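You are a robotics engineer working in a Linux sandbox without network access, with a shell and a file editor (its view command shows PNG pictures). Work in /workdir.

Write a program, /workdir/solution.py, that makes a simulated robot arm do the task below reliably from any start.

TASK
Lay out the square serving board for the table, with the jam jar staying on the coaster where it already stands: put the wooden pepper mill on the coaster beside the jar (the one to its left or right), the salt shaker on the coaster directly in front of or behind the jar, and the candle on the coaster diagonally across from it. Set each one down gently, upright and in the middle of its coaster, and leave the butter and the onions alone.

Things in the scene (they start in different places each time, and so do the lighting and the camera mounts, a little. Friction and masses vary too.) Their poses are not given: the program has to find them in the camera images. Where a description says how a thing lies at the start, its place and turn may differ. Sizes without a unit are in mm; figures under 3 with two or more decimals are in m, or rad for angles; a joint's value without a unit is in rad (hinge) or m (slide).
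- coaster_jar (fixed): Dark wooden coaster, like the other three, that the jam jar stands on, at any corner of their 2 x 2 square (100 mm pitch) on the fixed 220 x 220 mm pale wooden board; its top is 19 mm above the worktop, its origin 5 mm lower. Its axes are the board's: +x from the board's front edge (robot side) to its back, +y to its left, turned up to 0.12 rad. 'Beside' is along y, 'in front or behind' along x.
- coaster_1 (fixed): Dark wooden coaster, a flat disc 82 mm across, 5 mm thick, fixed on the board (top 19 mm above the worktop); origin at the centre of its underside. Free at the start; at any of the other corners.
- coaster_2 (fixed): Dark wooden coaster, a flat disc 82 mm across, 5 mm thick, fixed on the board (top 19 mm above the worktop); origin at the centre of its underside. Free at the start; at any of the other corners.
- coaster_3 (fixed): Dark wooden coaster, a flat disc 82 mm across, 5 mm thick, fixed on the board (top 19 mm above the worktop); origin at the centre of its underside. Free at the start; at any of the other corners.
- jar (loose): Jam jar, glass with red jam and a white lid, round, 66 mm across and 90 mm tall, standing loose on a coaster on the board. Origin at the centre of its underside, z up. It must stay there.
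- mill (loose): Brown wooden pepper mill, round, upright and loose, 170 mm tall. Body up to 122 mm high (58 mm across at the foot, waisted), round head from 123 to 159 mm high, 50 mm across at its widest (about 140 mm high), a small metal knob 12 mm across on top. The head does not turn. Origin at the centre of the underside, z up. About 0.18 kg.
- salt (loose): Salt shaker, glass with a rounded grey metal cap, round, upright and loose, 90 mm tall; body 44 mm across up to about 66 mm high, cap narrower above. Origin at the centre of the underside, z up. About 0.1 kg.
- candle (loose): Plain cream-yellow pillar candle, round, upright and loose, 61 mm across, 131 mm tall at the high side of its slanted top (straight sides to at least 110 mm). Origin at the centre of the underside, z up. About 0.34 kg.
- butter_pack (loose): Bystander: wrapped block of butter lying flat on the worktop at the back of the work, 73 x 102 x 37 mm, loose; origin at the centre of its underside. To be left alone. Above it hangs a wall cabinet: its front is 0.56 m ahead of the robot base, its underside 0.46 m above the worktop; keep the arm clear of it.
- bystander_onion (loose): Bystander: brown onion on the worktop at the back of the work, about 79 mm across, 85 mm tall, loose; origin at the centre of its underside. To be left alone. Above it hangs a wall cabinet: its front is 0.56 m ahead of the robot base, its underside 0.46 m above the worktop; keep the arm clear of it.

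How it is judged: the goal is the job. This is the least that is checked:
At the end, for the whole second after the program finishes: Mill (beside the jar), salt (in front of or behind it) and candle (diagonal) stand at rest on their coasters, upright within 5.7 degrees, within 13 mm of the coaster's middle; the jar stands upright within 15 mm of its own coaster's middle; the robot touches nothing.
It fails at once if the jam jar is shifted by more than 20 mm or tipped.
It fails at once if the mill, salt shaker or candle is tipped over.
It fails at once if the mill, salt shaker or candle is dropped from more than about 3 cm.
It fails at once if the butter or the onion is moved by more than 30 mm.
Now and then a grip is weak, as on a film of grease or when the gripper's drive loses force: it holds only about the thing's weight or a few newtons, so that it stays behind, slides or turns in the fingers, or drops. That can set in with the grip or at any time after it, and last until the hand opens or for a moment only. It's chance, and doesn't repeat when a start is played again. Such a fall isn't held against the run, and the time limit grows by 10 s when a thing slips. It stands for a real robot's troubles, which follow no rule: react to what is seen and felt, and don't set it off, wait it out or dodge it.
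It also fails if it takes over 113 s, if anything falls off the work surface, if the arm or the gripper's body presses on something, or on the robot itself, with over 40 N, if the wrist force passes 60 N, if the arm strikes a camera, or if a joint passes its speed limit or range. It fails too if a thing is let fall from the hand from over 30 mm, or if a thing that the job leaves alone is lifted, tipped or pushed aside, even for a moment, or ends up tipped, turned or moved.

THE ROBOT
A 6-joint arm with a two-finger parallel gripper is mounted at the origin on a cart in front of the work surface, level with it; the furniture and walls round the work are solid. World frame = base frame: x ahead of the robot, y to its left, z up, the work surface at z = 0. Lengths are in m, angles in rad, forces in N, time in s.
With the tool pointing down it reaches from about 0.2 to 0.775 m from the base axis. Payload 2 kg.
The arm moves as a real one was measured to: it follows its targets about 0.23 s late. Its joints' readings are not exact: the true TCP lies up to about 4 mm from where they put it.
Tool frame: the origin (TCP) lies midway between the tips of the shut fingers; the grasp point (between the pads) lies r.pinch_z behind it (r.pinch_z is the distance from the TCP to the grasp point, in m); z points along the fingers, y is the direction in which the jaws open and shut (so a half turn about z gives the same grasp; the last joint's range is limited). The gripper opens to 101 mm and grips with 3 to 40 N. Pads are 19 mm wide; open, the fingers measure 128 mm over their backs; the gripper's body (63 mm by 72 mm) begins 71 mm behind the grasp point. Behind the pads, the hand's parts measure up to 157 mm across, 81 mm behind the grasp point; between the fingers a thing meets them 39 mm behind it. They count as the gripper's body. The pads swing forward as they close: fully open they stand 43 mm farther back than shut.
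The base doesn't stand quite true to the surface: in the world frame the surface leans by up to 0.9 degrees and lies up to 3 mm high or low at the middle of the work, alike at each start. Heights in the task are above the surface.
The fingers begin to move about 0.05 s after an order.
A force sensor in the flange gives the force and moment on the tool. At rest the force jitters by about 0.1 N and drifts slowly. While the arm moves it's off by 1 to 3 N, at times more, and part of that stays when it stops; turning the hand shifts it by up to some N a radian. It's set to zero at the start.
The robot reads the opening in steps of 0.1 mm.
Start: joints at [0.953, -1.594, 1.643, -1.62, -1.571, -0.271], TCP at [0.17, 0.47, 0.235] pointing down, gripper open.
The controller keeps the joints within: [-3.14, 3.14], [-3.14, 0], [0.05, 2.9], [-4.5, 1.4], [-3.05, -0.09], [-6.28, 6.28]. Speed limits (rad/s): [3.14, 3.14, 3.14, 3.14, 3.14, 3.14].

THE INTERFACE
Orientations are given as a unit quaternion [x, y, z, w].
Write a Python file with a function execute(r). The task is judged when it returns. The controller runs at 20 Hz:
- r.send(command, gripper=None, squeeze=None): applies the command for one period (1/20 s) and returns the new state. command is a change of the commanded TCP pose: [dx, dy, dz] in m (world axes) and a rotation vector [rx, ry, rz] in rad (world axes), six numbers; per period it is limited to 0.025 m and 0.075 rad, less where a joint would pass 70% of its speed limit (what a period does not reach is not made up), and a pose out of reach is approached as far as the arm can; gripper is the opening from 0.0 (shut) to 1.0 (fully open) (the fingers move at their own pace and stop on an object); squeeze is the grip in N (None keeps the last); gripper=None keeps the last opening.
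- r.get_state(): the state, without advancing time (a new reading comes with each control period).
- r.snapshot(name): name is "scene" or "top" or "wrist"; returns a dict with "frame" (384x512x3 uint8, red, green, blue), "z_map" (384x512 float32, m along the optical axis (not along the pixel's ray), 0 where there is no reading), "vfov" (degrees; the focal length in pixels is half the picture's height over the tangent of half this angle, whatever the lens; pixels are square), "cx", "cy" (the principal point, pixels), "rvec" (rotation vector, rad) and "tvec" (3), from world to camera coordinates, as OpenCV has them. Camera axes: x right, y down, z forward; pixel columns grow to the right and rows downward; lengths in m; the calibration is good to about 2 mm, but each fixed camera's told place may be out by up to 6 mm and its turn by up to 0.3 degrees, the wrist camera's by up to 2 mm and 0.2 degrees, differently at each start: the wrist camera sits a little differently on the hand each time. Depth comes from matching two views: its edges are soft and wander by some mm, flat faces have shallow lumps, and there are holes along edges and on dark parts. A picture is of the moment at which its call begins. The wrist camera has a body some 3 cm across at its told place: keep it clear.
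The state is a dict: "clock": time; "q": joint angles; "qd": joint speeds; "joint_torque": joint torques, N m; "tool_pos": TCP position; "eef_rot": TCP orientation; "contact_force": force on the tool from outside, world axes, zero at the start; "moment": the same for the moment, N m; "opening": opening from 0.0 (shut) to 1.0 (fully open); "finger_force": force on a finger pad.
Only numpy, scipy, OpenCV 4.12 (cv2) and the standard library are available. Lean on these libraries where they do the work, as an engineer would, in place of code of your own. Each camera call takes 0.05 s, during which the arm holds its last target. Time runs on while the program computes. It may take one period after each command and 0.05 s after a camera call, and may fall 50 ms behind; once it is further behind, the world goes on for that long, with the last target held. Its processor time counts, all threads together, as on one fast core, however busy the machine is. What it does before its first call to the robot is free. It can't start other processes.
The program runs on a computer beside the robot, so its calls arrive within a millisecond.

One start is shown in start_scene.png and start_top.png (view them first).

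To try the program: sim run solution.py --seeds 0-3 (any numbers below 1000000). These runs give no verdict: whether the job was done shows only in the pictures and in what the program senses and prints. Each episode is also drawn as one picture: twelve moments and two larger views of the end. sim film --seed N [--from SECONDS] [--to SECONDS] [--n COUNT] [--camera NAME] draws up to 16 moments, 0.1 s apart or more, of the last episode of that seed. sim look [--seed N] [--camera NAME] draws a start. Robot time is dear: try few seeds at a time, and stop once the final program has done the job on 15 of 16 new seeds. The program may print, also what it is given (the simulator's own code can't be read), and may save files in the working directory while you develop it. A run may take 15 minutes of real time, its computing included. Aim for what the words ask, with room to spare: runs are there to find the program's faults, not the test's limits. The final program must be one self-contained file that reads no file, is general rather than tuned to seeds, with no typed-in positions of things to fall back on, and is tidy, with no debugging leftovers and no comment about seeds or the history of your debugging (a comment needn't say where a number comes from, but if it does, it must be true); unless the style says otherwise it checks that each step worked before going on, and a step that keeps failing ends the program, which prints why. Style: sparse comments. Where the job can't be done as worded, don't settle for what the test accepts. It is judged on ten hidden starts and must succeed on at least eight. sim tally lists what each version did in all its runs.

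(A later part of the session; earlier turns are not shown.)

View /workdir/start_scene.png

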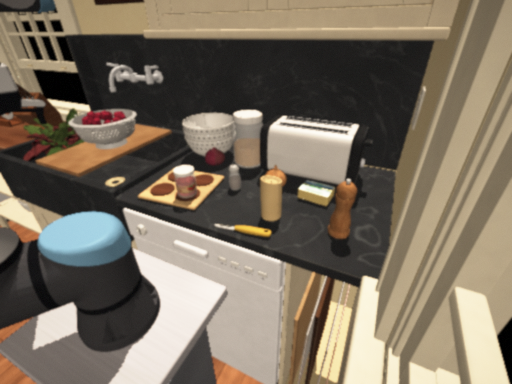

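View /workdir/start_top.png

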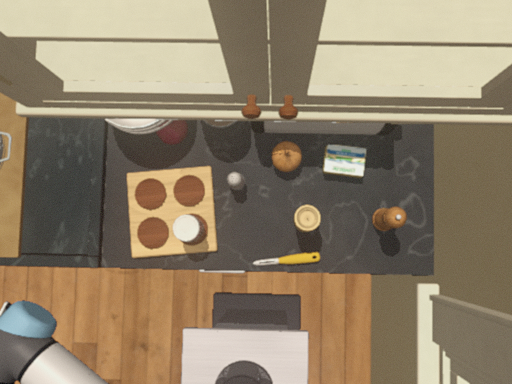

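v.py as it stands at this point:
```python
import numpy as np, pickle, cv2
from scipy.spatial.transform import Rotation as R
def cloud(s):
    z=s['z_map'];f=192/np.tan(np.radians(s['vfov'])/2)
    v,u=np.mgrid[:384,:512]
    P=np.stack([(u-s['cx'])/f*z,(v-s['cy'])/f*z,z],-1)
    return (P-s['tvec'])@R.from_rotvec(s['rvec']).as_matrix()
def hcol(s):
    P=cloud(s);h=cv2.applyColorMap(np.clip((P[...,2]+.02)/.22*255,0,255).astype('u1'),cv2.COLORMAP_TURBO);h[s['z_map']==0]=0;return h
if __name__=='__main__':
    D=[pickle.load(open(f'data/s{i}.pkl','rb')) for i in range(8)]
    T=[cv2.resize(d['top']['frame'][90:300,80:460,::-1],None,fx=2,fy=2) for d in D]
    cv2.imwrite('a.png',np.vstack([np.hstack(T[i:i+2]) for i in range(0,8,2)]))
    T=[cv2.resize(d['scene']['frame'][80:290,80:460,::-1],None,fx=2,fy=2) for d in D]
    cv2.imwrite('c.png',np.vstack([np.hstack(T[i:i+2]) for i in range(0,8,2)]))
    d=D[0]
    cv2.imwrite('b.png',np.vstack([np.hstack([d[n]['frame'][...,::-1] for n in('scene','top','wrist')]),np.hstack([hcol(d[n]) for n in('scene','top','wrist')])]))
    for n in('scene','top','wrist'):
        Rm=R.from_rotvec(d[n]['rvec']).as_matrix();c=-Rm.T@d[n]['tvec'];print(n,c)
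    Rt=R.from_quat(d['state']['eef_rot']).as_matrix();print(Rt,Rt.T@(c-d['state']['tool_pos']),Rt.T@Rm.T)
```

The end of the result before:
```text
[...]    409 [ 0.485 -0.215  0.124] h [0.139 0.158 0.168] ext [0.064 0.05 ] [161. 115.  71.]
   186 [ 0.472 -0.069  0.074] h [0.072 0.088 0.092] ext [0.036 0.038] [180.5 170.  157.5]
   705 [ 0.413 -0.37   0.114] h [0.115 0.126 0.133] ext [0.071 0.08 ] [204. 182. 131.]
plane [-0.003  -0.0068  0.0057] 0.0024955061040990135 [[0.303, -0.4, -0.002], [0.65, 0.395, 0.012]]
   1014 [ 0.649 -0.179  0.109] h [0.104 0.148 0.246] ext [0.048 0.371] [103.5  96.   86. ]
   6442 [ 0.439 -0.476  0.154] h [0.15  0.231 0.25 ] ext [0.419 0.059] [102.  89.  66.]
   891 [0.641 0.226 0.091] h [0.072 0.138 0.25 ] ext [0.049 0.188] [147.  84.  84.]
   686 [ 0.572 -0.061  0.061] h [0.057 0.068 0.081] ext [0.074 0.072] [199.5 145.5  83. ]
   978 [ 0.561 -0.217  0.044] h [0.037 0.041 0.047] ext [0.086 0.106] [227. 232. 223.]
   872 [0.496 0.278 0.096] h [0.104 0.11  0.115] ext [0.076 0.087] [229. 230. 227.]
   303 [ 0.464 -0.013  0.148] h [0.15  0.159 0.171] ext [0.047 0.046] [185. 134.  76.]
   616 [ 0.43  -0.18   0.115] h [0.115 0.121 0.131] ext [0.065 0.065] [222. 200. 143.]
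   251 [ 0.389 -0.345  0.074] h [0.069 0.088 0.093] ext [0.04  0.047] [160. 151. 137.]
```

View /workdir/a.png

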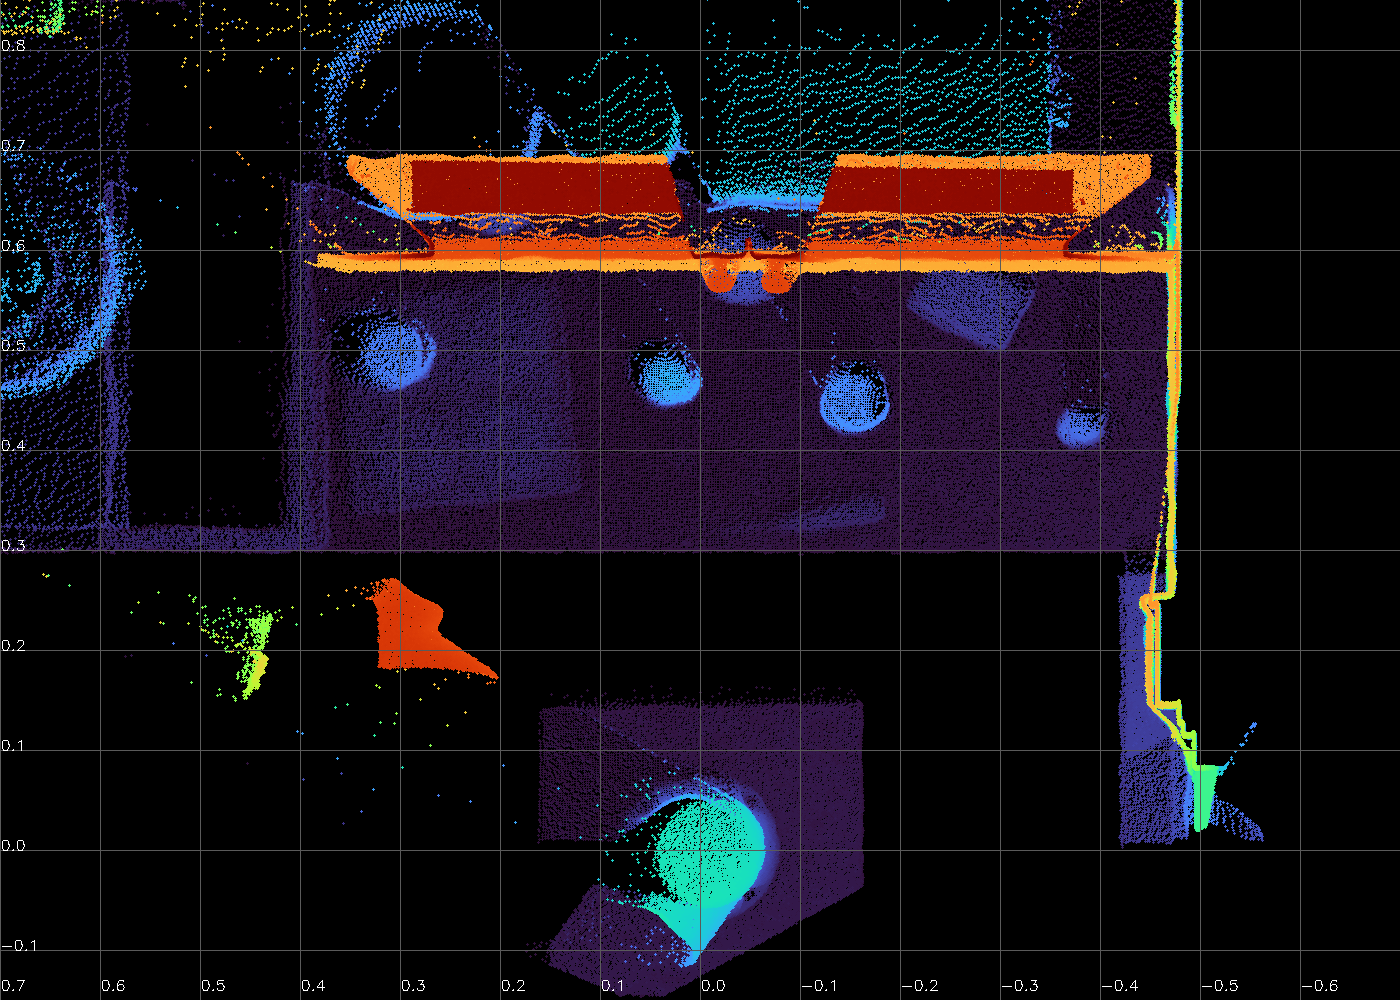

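```bash
cd /workdir; cat > probe.py <<'E'
import numpy as np, pickle, time
from scipy.spatial.transform import Rotation as R
def ori(yaw,t=np.radians(18)): return R.from_euler('z',yaw)*R.from_euler('y',-t)*R.from_euler('x',np.pi)
def execute(r):
    s=r.get_state(); c={'p':s['tool_pos'].copy(),'R':R.from_quat(s['eef_rot'])}; log=[]; S={}
    def step(p,Rr,**k):
        s=r.send(np.r_[p-c['p'],(Rr*c['R'].inv()).as_rotvec()],**k);c['p']=p;c['R']=Rr;log.append((p.copy(),s));return s
    def wait(n,**k):
        for _ in range(n): step(c['p'],c['R'],**k)
    def move(p,Rr=None,v=.2,w=10):
        p=np.array(p);Rr=c['R'] if Rr is None else Rr;p0,R0=c['p'],c['R'];rv=(Rr*R0.inv()).as_rotvec()
        n=int(max(np.linalg.norm(p-p0)/v,np.linalg.norm(rv)/.8,.3)*20)+1
        for i in range(1,n+1):
            u=(1-np.cos(np.pi*i/n))/2;step(p0+u*(p-p0),R.from_rotvec(u*rv)*R0)
        wait(w);print(len(log),p,(r.get_state()['tool_pos']-p).round(4),r.get_state()['q'].round(2),r.get_state()['contact_force'].round(2))
    def snap(k,n='wrist'): S[k]=r.snapshot(n);S[k]['state']=r.get_state()
    O=ori(-.4)
    move([.43,.24,.24],O);snap('board')
    move([.45,.04,.24]);snap('mill')
    move([.43,-.14,.2]);snap('candle')
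    move([.35,-.24,.2]);
    for g in (0,.2,.44,.6,.8,1):
        wait(20,gripper=g);snap(f'g{g}');snap(f'gs{g}','scene');snap(f'gt{g}','top')
    move([.40,-.36,.18]);snap('salt');snap('salt_s','scene')
    move([.43,-.14,.2]);
    pickle.dump((S,log),open('data/p0.pkl','wb'))
E
time sim run probe.py --seeds 0; ls pics; cat > v2.py <<'E'
from v import *
S,log=pickle.load(open('data/p0.pkl','rb'))
ks=['board','mill','candle','salt']
cv2.imwrite('a.png',np.vstack([np.hstack([S[k]['frame'][...,::-1] for k in ks]),np.hstack([hcol(S[k]) for k in ks])]))
G=(0,.44,.8,1)
cv2.imwrite('b.png',np.vstack([np.hstack([S[f'g{g}']['frame'][...,::-1] for g in G]),np.hstack([cv2.resize(S[f'gs{g}']['frame'][0:192,200:456,::-1],None,fx=2,fy=2) for g in G])]))
E
python3 v2.py
```

View /workdir/a.png

View /workdir/b.png

```text
seed 0: ran (18.11 s, 0.06 s of it while the program computed)
  peaks (forces smoothed over 0.04 s; joint_speed as a share of its limit): {'wrist_N': 0.99, 'joint_speed': 0.27}
  printed:
    52 [0.43 0.24 0.24] [-0.0002  0.0002 -0.    ] [ 0.38 -1.74  1.86 -1.92 -1.79  0.76] [ 3.61 -5.92  1.44]
    83 [0.45 0.04 0.24] [-0.      0.0004 -0.    ] [-0.15 -1.92  2.01 -1.96 -1.65  0.23] [ 3.9  -5.61  1.7 ]
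    112 [ 0.43 -0.14  0.2 ] [0.0001 0.0005 0.0001] [-0.68 -1.95  2.13 -2.05 -1.48 -0.27] [ 3.67 -5.81  1.51]
    135 [ 0.35 -0.24  0.2 ] [ 0.0004  0.0004 -0.    ] [-1.09 -2.04  2.16 -1.94 -1.37 -0.66] [ 3.56 -5.94  2.03]
    279 [ 0.4  -0.36  0.18] [-0.0002  0.0006  0.0001] [-1.12 -1.69  1.98 -2.1  -1.37 -0.69] [ 3.59 -5.97  1.41]
    312 [ 0.43 -0.14  0.2 ] [-0.     -0.0004 -0.    ] [-0.68 -1.95  2.13 -2.05 -1.48 -0.27] [ 3.56 -5.94  1.45]
seed 0 drawn, picture: /workdir/pics/film_9_0.png
1 run
film_9_0.png

real	0m21.152s
user	0m0.026s
sys	0m0.005s
```

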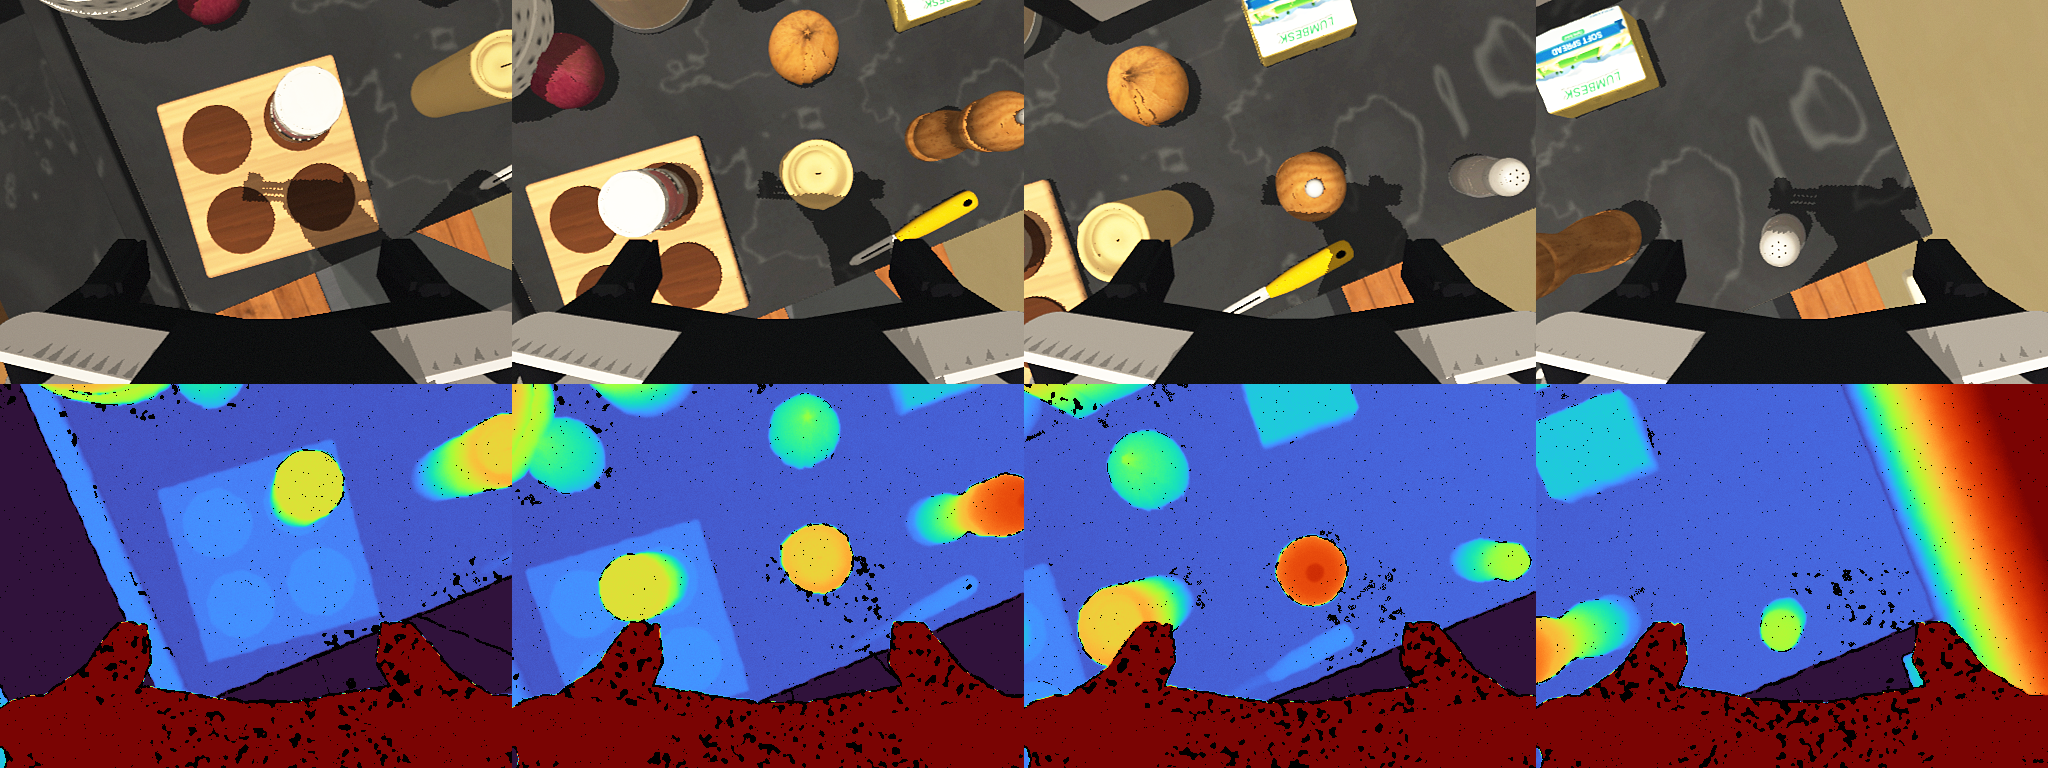

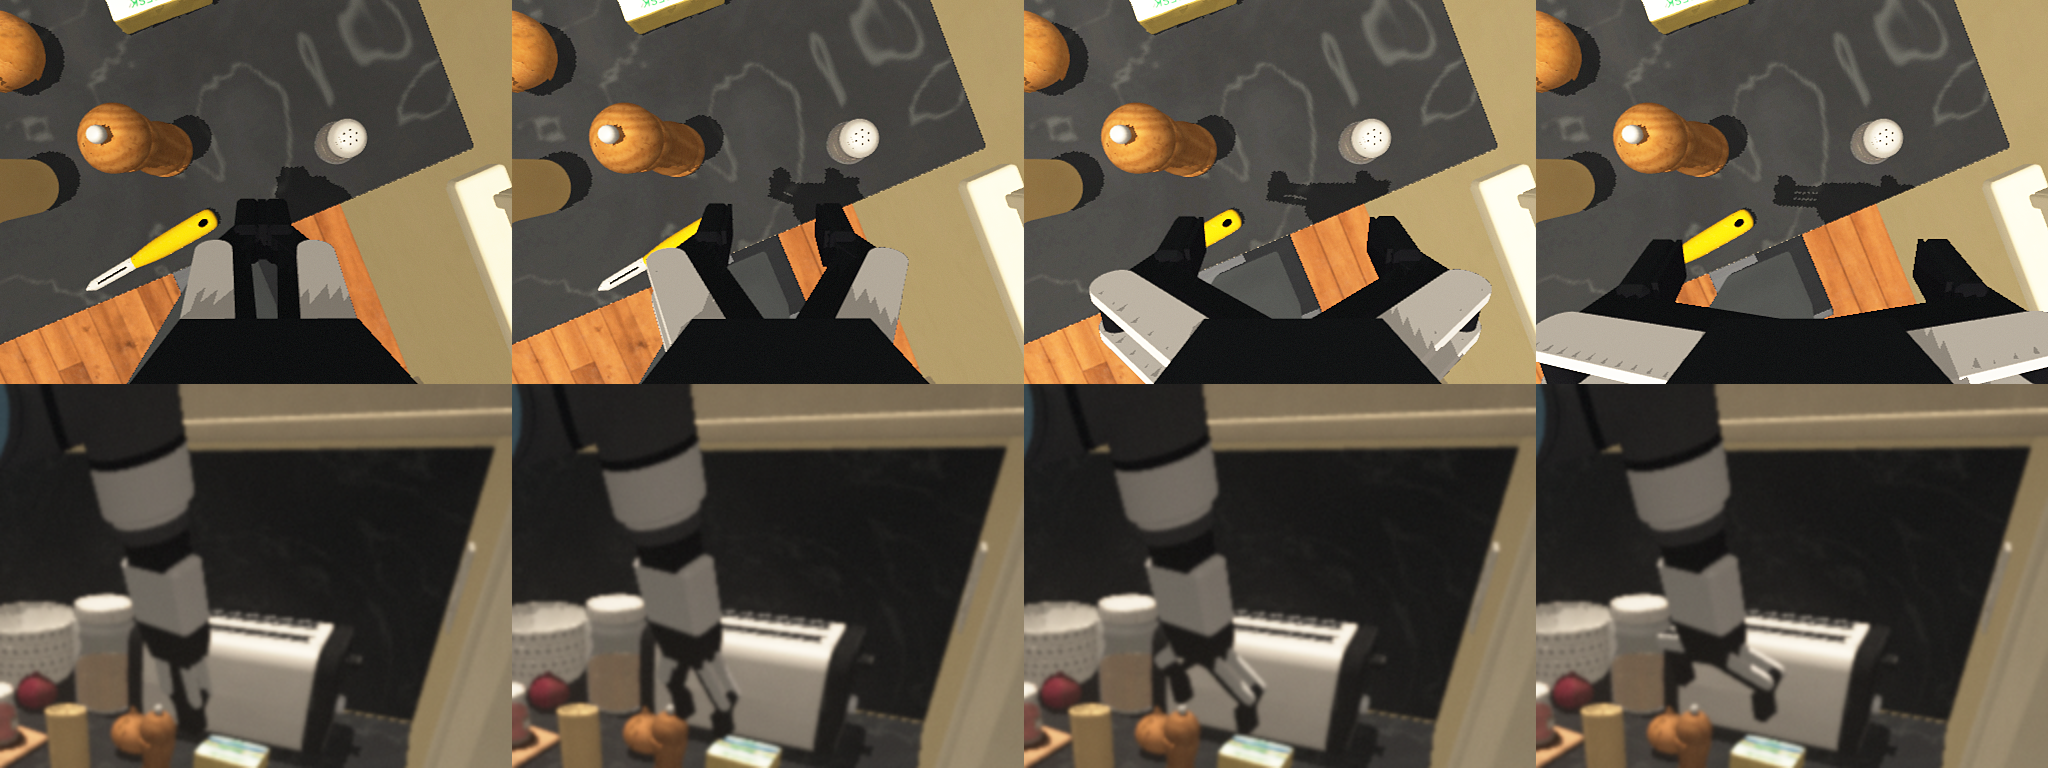

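```bash
cd /workdir; cat > v3.py <<'E'
from v import *
S,log=pickle.load(open('data/p0.pkl','rb'))
ims=[]
for g in (0,.44,.6,.8,1):
    s=S[f'g{g}'];st=s['state'];P=cloud(s)[s['z_map']>0];T=(P-st['tool_pos'])@R.from_quat(st['eef_rot']).as_matrix();T=T[(T[:,2]<.01)&(abs(T[:,0])<.05)&(abs(T[:,1])<.09)]
    im=np.zeros((480,720,3),'u1')
    for k in range(-9,13):
        cv2.line(im,(360+40*k,0),(360+40*k,479),(60,60,60) if k else (0,0,200));cv2.line(im,(0,440-40*k),(719,440-40*k),(60,60,60) if k else (0,0,200))
    col=cv2.applyColorMap(np.clip(T[:,0]/.04*255,0,255).astype('u1')[:,None],cv2.COLORMAP_TURBO)[:,0]
    for p,c in zip(T,col): cv2.circle(im,(int(360+p[1]*4000),int(440+p[2]*4000)),1,c.tolist(),-1)
    ims.append(im);print(g,st['opening'],st['finger_force'])
im=np.zeros((480,720,3),'u1')
for j,(k,xy) in enumerate([('mill',(.451,-.007)),('candle',(.431,-.154)),('salt',(.367,-.325))]):
    s=S[k];P=cloud(s)[s['z_map']>0];P=P[(np.linalg.norm(P[:,:2]-xy,axis=1)<.05)&(P[:,2]<.18)]
    top=P[P[:,2]>[.1,.135,.07][j]];c=top[:,:2].mean(0);print(k,c,top[:,2].max(),np.median(P[P[:,2]<.02,2]))
    A=np.vstack([cloud(S[q])[S[q]['z_map']>0] for q in('board','mill','candle','g0','salt')]);d=np.linalg.norm(A[:,:2]-c,axis=1);m=(d<.05)&(A[:,2]<.18)
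    for a,b in zip(d[m],A[m,2]): im[int(460-b*2500),int(j*240+20+a*2500)]=255
ims.append(im)
cv2.imwrite('a.png',np.vstack([np.hstack(ims[i:i+3]) for i in(0,3)]))
for i in list(range(52,84)): print(i,log[i][0].round(4),log[i][1]['tool_pos'].round(4),log[i][1]['contact_force'].round(2))
print([round(l[1]['opening'],3) for l in log[133:200]])
E
python3 v3.py
```

View /workdir/a.png

```text
0 -0.0 0.0
0.44 0.44035714285714284 0.0
0.6 0.599375 0.0
0.8 0.8005257936507937 0.0
1 1.0003174603174603 0.0
mill [ 0.45060813 -0.00553188] 0.13495227168289028 0.0032155657008802628
candle [ 0.4337164  -0.16171689] 0.17673186854047718 0.004690334563362354
salt [ 0.36797165 -0.33373995] 0.17753024310949708 0.0061576131404052535
52 [0.4301 0.2389 0.24  ] [0.4299 0.2401 0.24  ] [ 3.82 -5.64  1.16]
53 [0.4304 0.2356 0.24  ] [0.43 0.24 0.24] [ 3.51 -5.64  1.14]
54 [0.431  0.2301 0.24  ] [0.43   0.2396 0.24  ] [ 4.13 -5.57  0.99]
55 [0.4317 0.2226 0.24  ] [0.4302 0.2384 0.24  ] [ 3.7  -5.97  1.65]
56 [0.4327 0.2133 0.24  ] [0.4304 0.2361 0.24  ] [ 4.29 -5.68  1.72]
57 [0.4338 0.2023 0.24  ] [0.4308 0.2324 0.2399] [ 4.32 -4.85  2.03]
58 [0.435 0.19  0.24 ] [0.4314 0.2271 0.24  ] [ 3.11 -6.73  1.91]
59 [0.4363 0.1765 0.24  ] [0.4322 0.2202 0.24  ] [ 3.78 -6.04  2.48]
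60 [0.4378 0.1623 0.24  ] [0.4332 0.2117 0.24  ] [ 4.72 -3.73  2.08]
61 [0.4393 0.1475 0.24  ] [0.4343 0.2017 0.2401] [ 4.25 -5.01  0.89]
62 [0.4407 0.1325 0.24  ] [0.4356 0.1904 0.2401] [ 3.2  -6.13  1.35]
63 [0.4422 0.1177 0.24  ] [0.437  0.1781 0.2401] [ 4.05 -5.91  2.13]
64 [0.4437 0.1035 0.24  ] [0.4385 0.165  0.2402] [ 4.11 -6.31  0.99]
65 [0.445 0.09  0.24 ] [0.44   0.1514 0.2402] [ 3.29 -7.58  1.88]
66 [0.4462 0.0777 0.24  ] [0.4415 0.1375 0.2401] [ 2.96 -6.74  2.38]
67 [0.4473 0.0667 0.24  ] [0.4429 0.1237 0.2401] [ 3.3  -5.96  2.87]
68 [0.4483 0.0574 0.24  ] [0.4443 0.1103 0.2401] [ 4.9  -5.39  0.26]
69 [0.449  0.0499 0.24  ] [0.4455 0.0976 0.2401] [ 4.62 -7.47  0.19]
70 [0.4496 0.0444 0.24  ] [0.4466 0.0858 0.24  ] [ 2.9  -6.11 -0.18]
71 [0.4499 0.0411 0.24  ] [0.4475 0.0752 0.24  ] [ 3.05 -6.46  0.71]
72 [0.45 0.04 0.24] [0.4483 0.066  0.24  ] [ 3.85 -7.12  1.87]
73 [0.45 0.04 0.24] [0.4489 0.0585 0.2401] [ 3.94 -6.48  1.03]
74 [0.45 0.04 0.24] [0.4493 0.0528 0.24  ] [ 4.34 -6.99  1.96]
75 [0.45 0.04 0.24] [0.4495 0.0486 0.24  ] [ 4.37 -6.56  1.74]
76 [0.45 0.04 0.24] [0.4497 0.0457 0.24  ] [ 4.08 -6.71  0.73]
77 [0.45 0.04 0.24] [0.4498 0.0438 0.24  ] [ 3.74 -5.65  1.2 ]
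78 [0.45 0.04 0.24] [0.4499 0.0425 0.24  ] [ 3.09 -5.43  1.36]
79 [0.45 0.04 0.24] [0.4499 0.0416 0.24  ] [ 3.83 -5.76  1.36]
80 [0.45 0.04 0.24] [0.4499 0.0411 0.24  ] [ 3.79 -5.91  1.49]
81 [0.45 0.04 0.24] [0.45   0.0407 0.24  ] [ 3.64 -5.53  1.52]
82 [0.45 0.04 0.24] [0.45   0.0404 0.24  ] [ 3.9  -5.61  1.7 ]
83 [0.4499 0.0388 0.2397] [0.45   0.0402 0.24  ] [ 4.01 -5.58  1.6 ]
[1.0, 1.0, 1.0, 0.974, 0.938, 0.894, 0.841, 0.78, 0.712, 0.637, 0.556, 0.469, 0.385, 0.321, 0.257, 0.194, 0.132, 0.068, 0.008, 0.0, -0.0, -0.0, -0.0, 0.05, 0.113, 0.175, 0.2, 0.2, 0.2, 0.2, 0.2, 0.2, 0.2, 0.2, 0.2, 0.2, 0.2, 0.2, 0.2, 0.2, 0.2, 0.2, 0.2, 0.25, 0.313, 0.375, 0.434, 0.44, 0.44, 0.44, 0.44, 0.44, 0.44, 0.44, 0.44, 0.44, 0.44, 0.44, 0.44, 0.44, 0.44, 0.44, 0.44, 0.491, 0.553, 0.598, 0.599]
```

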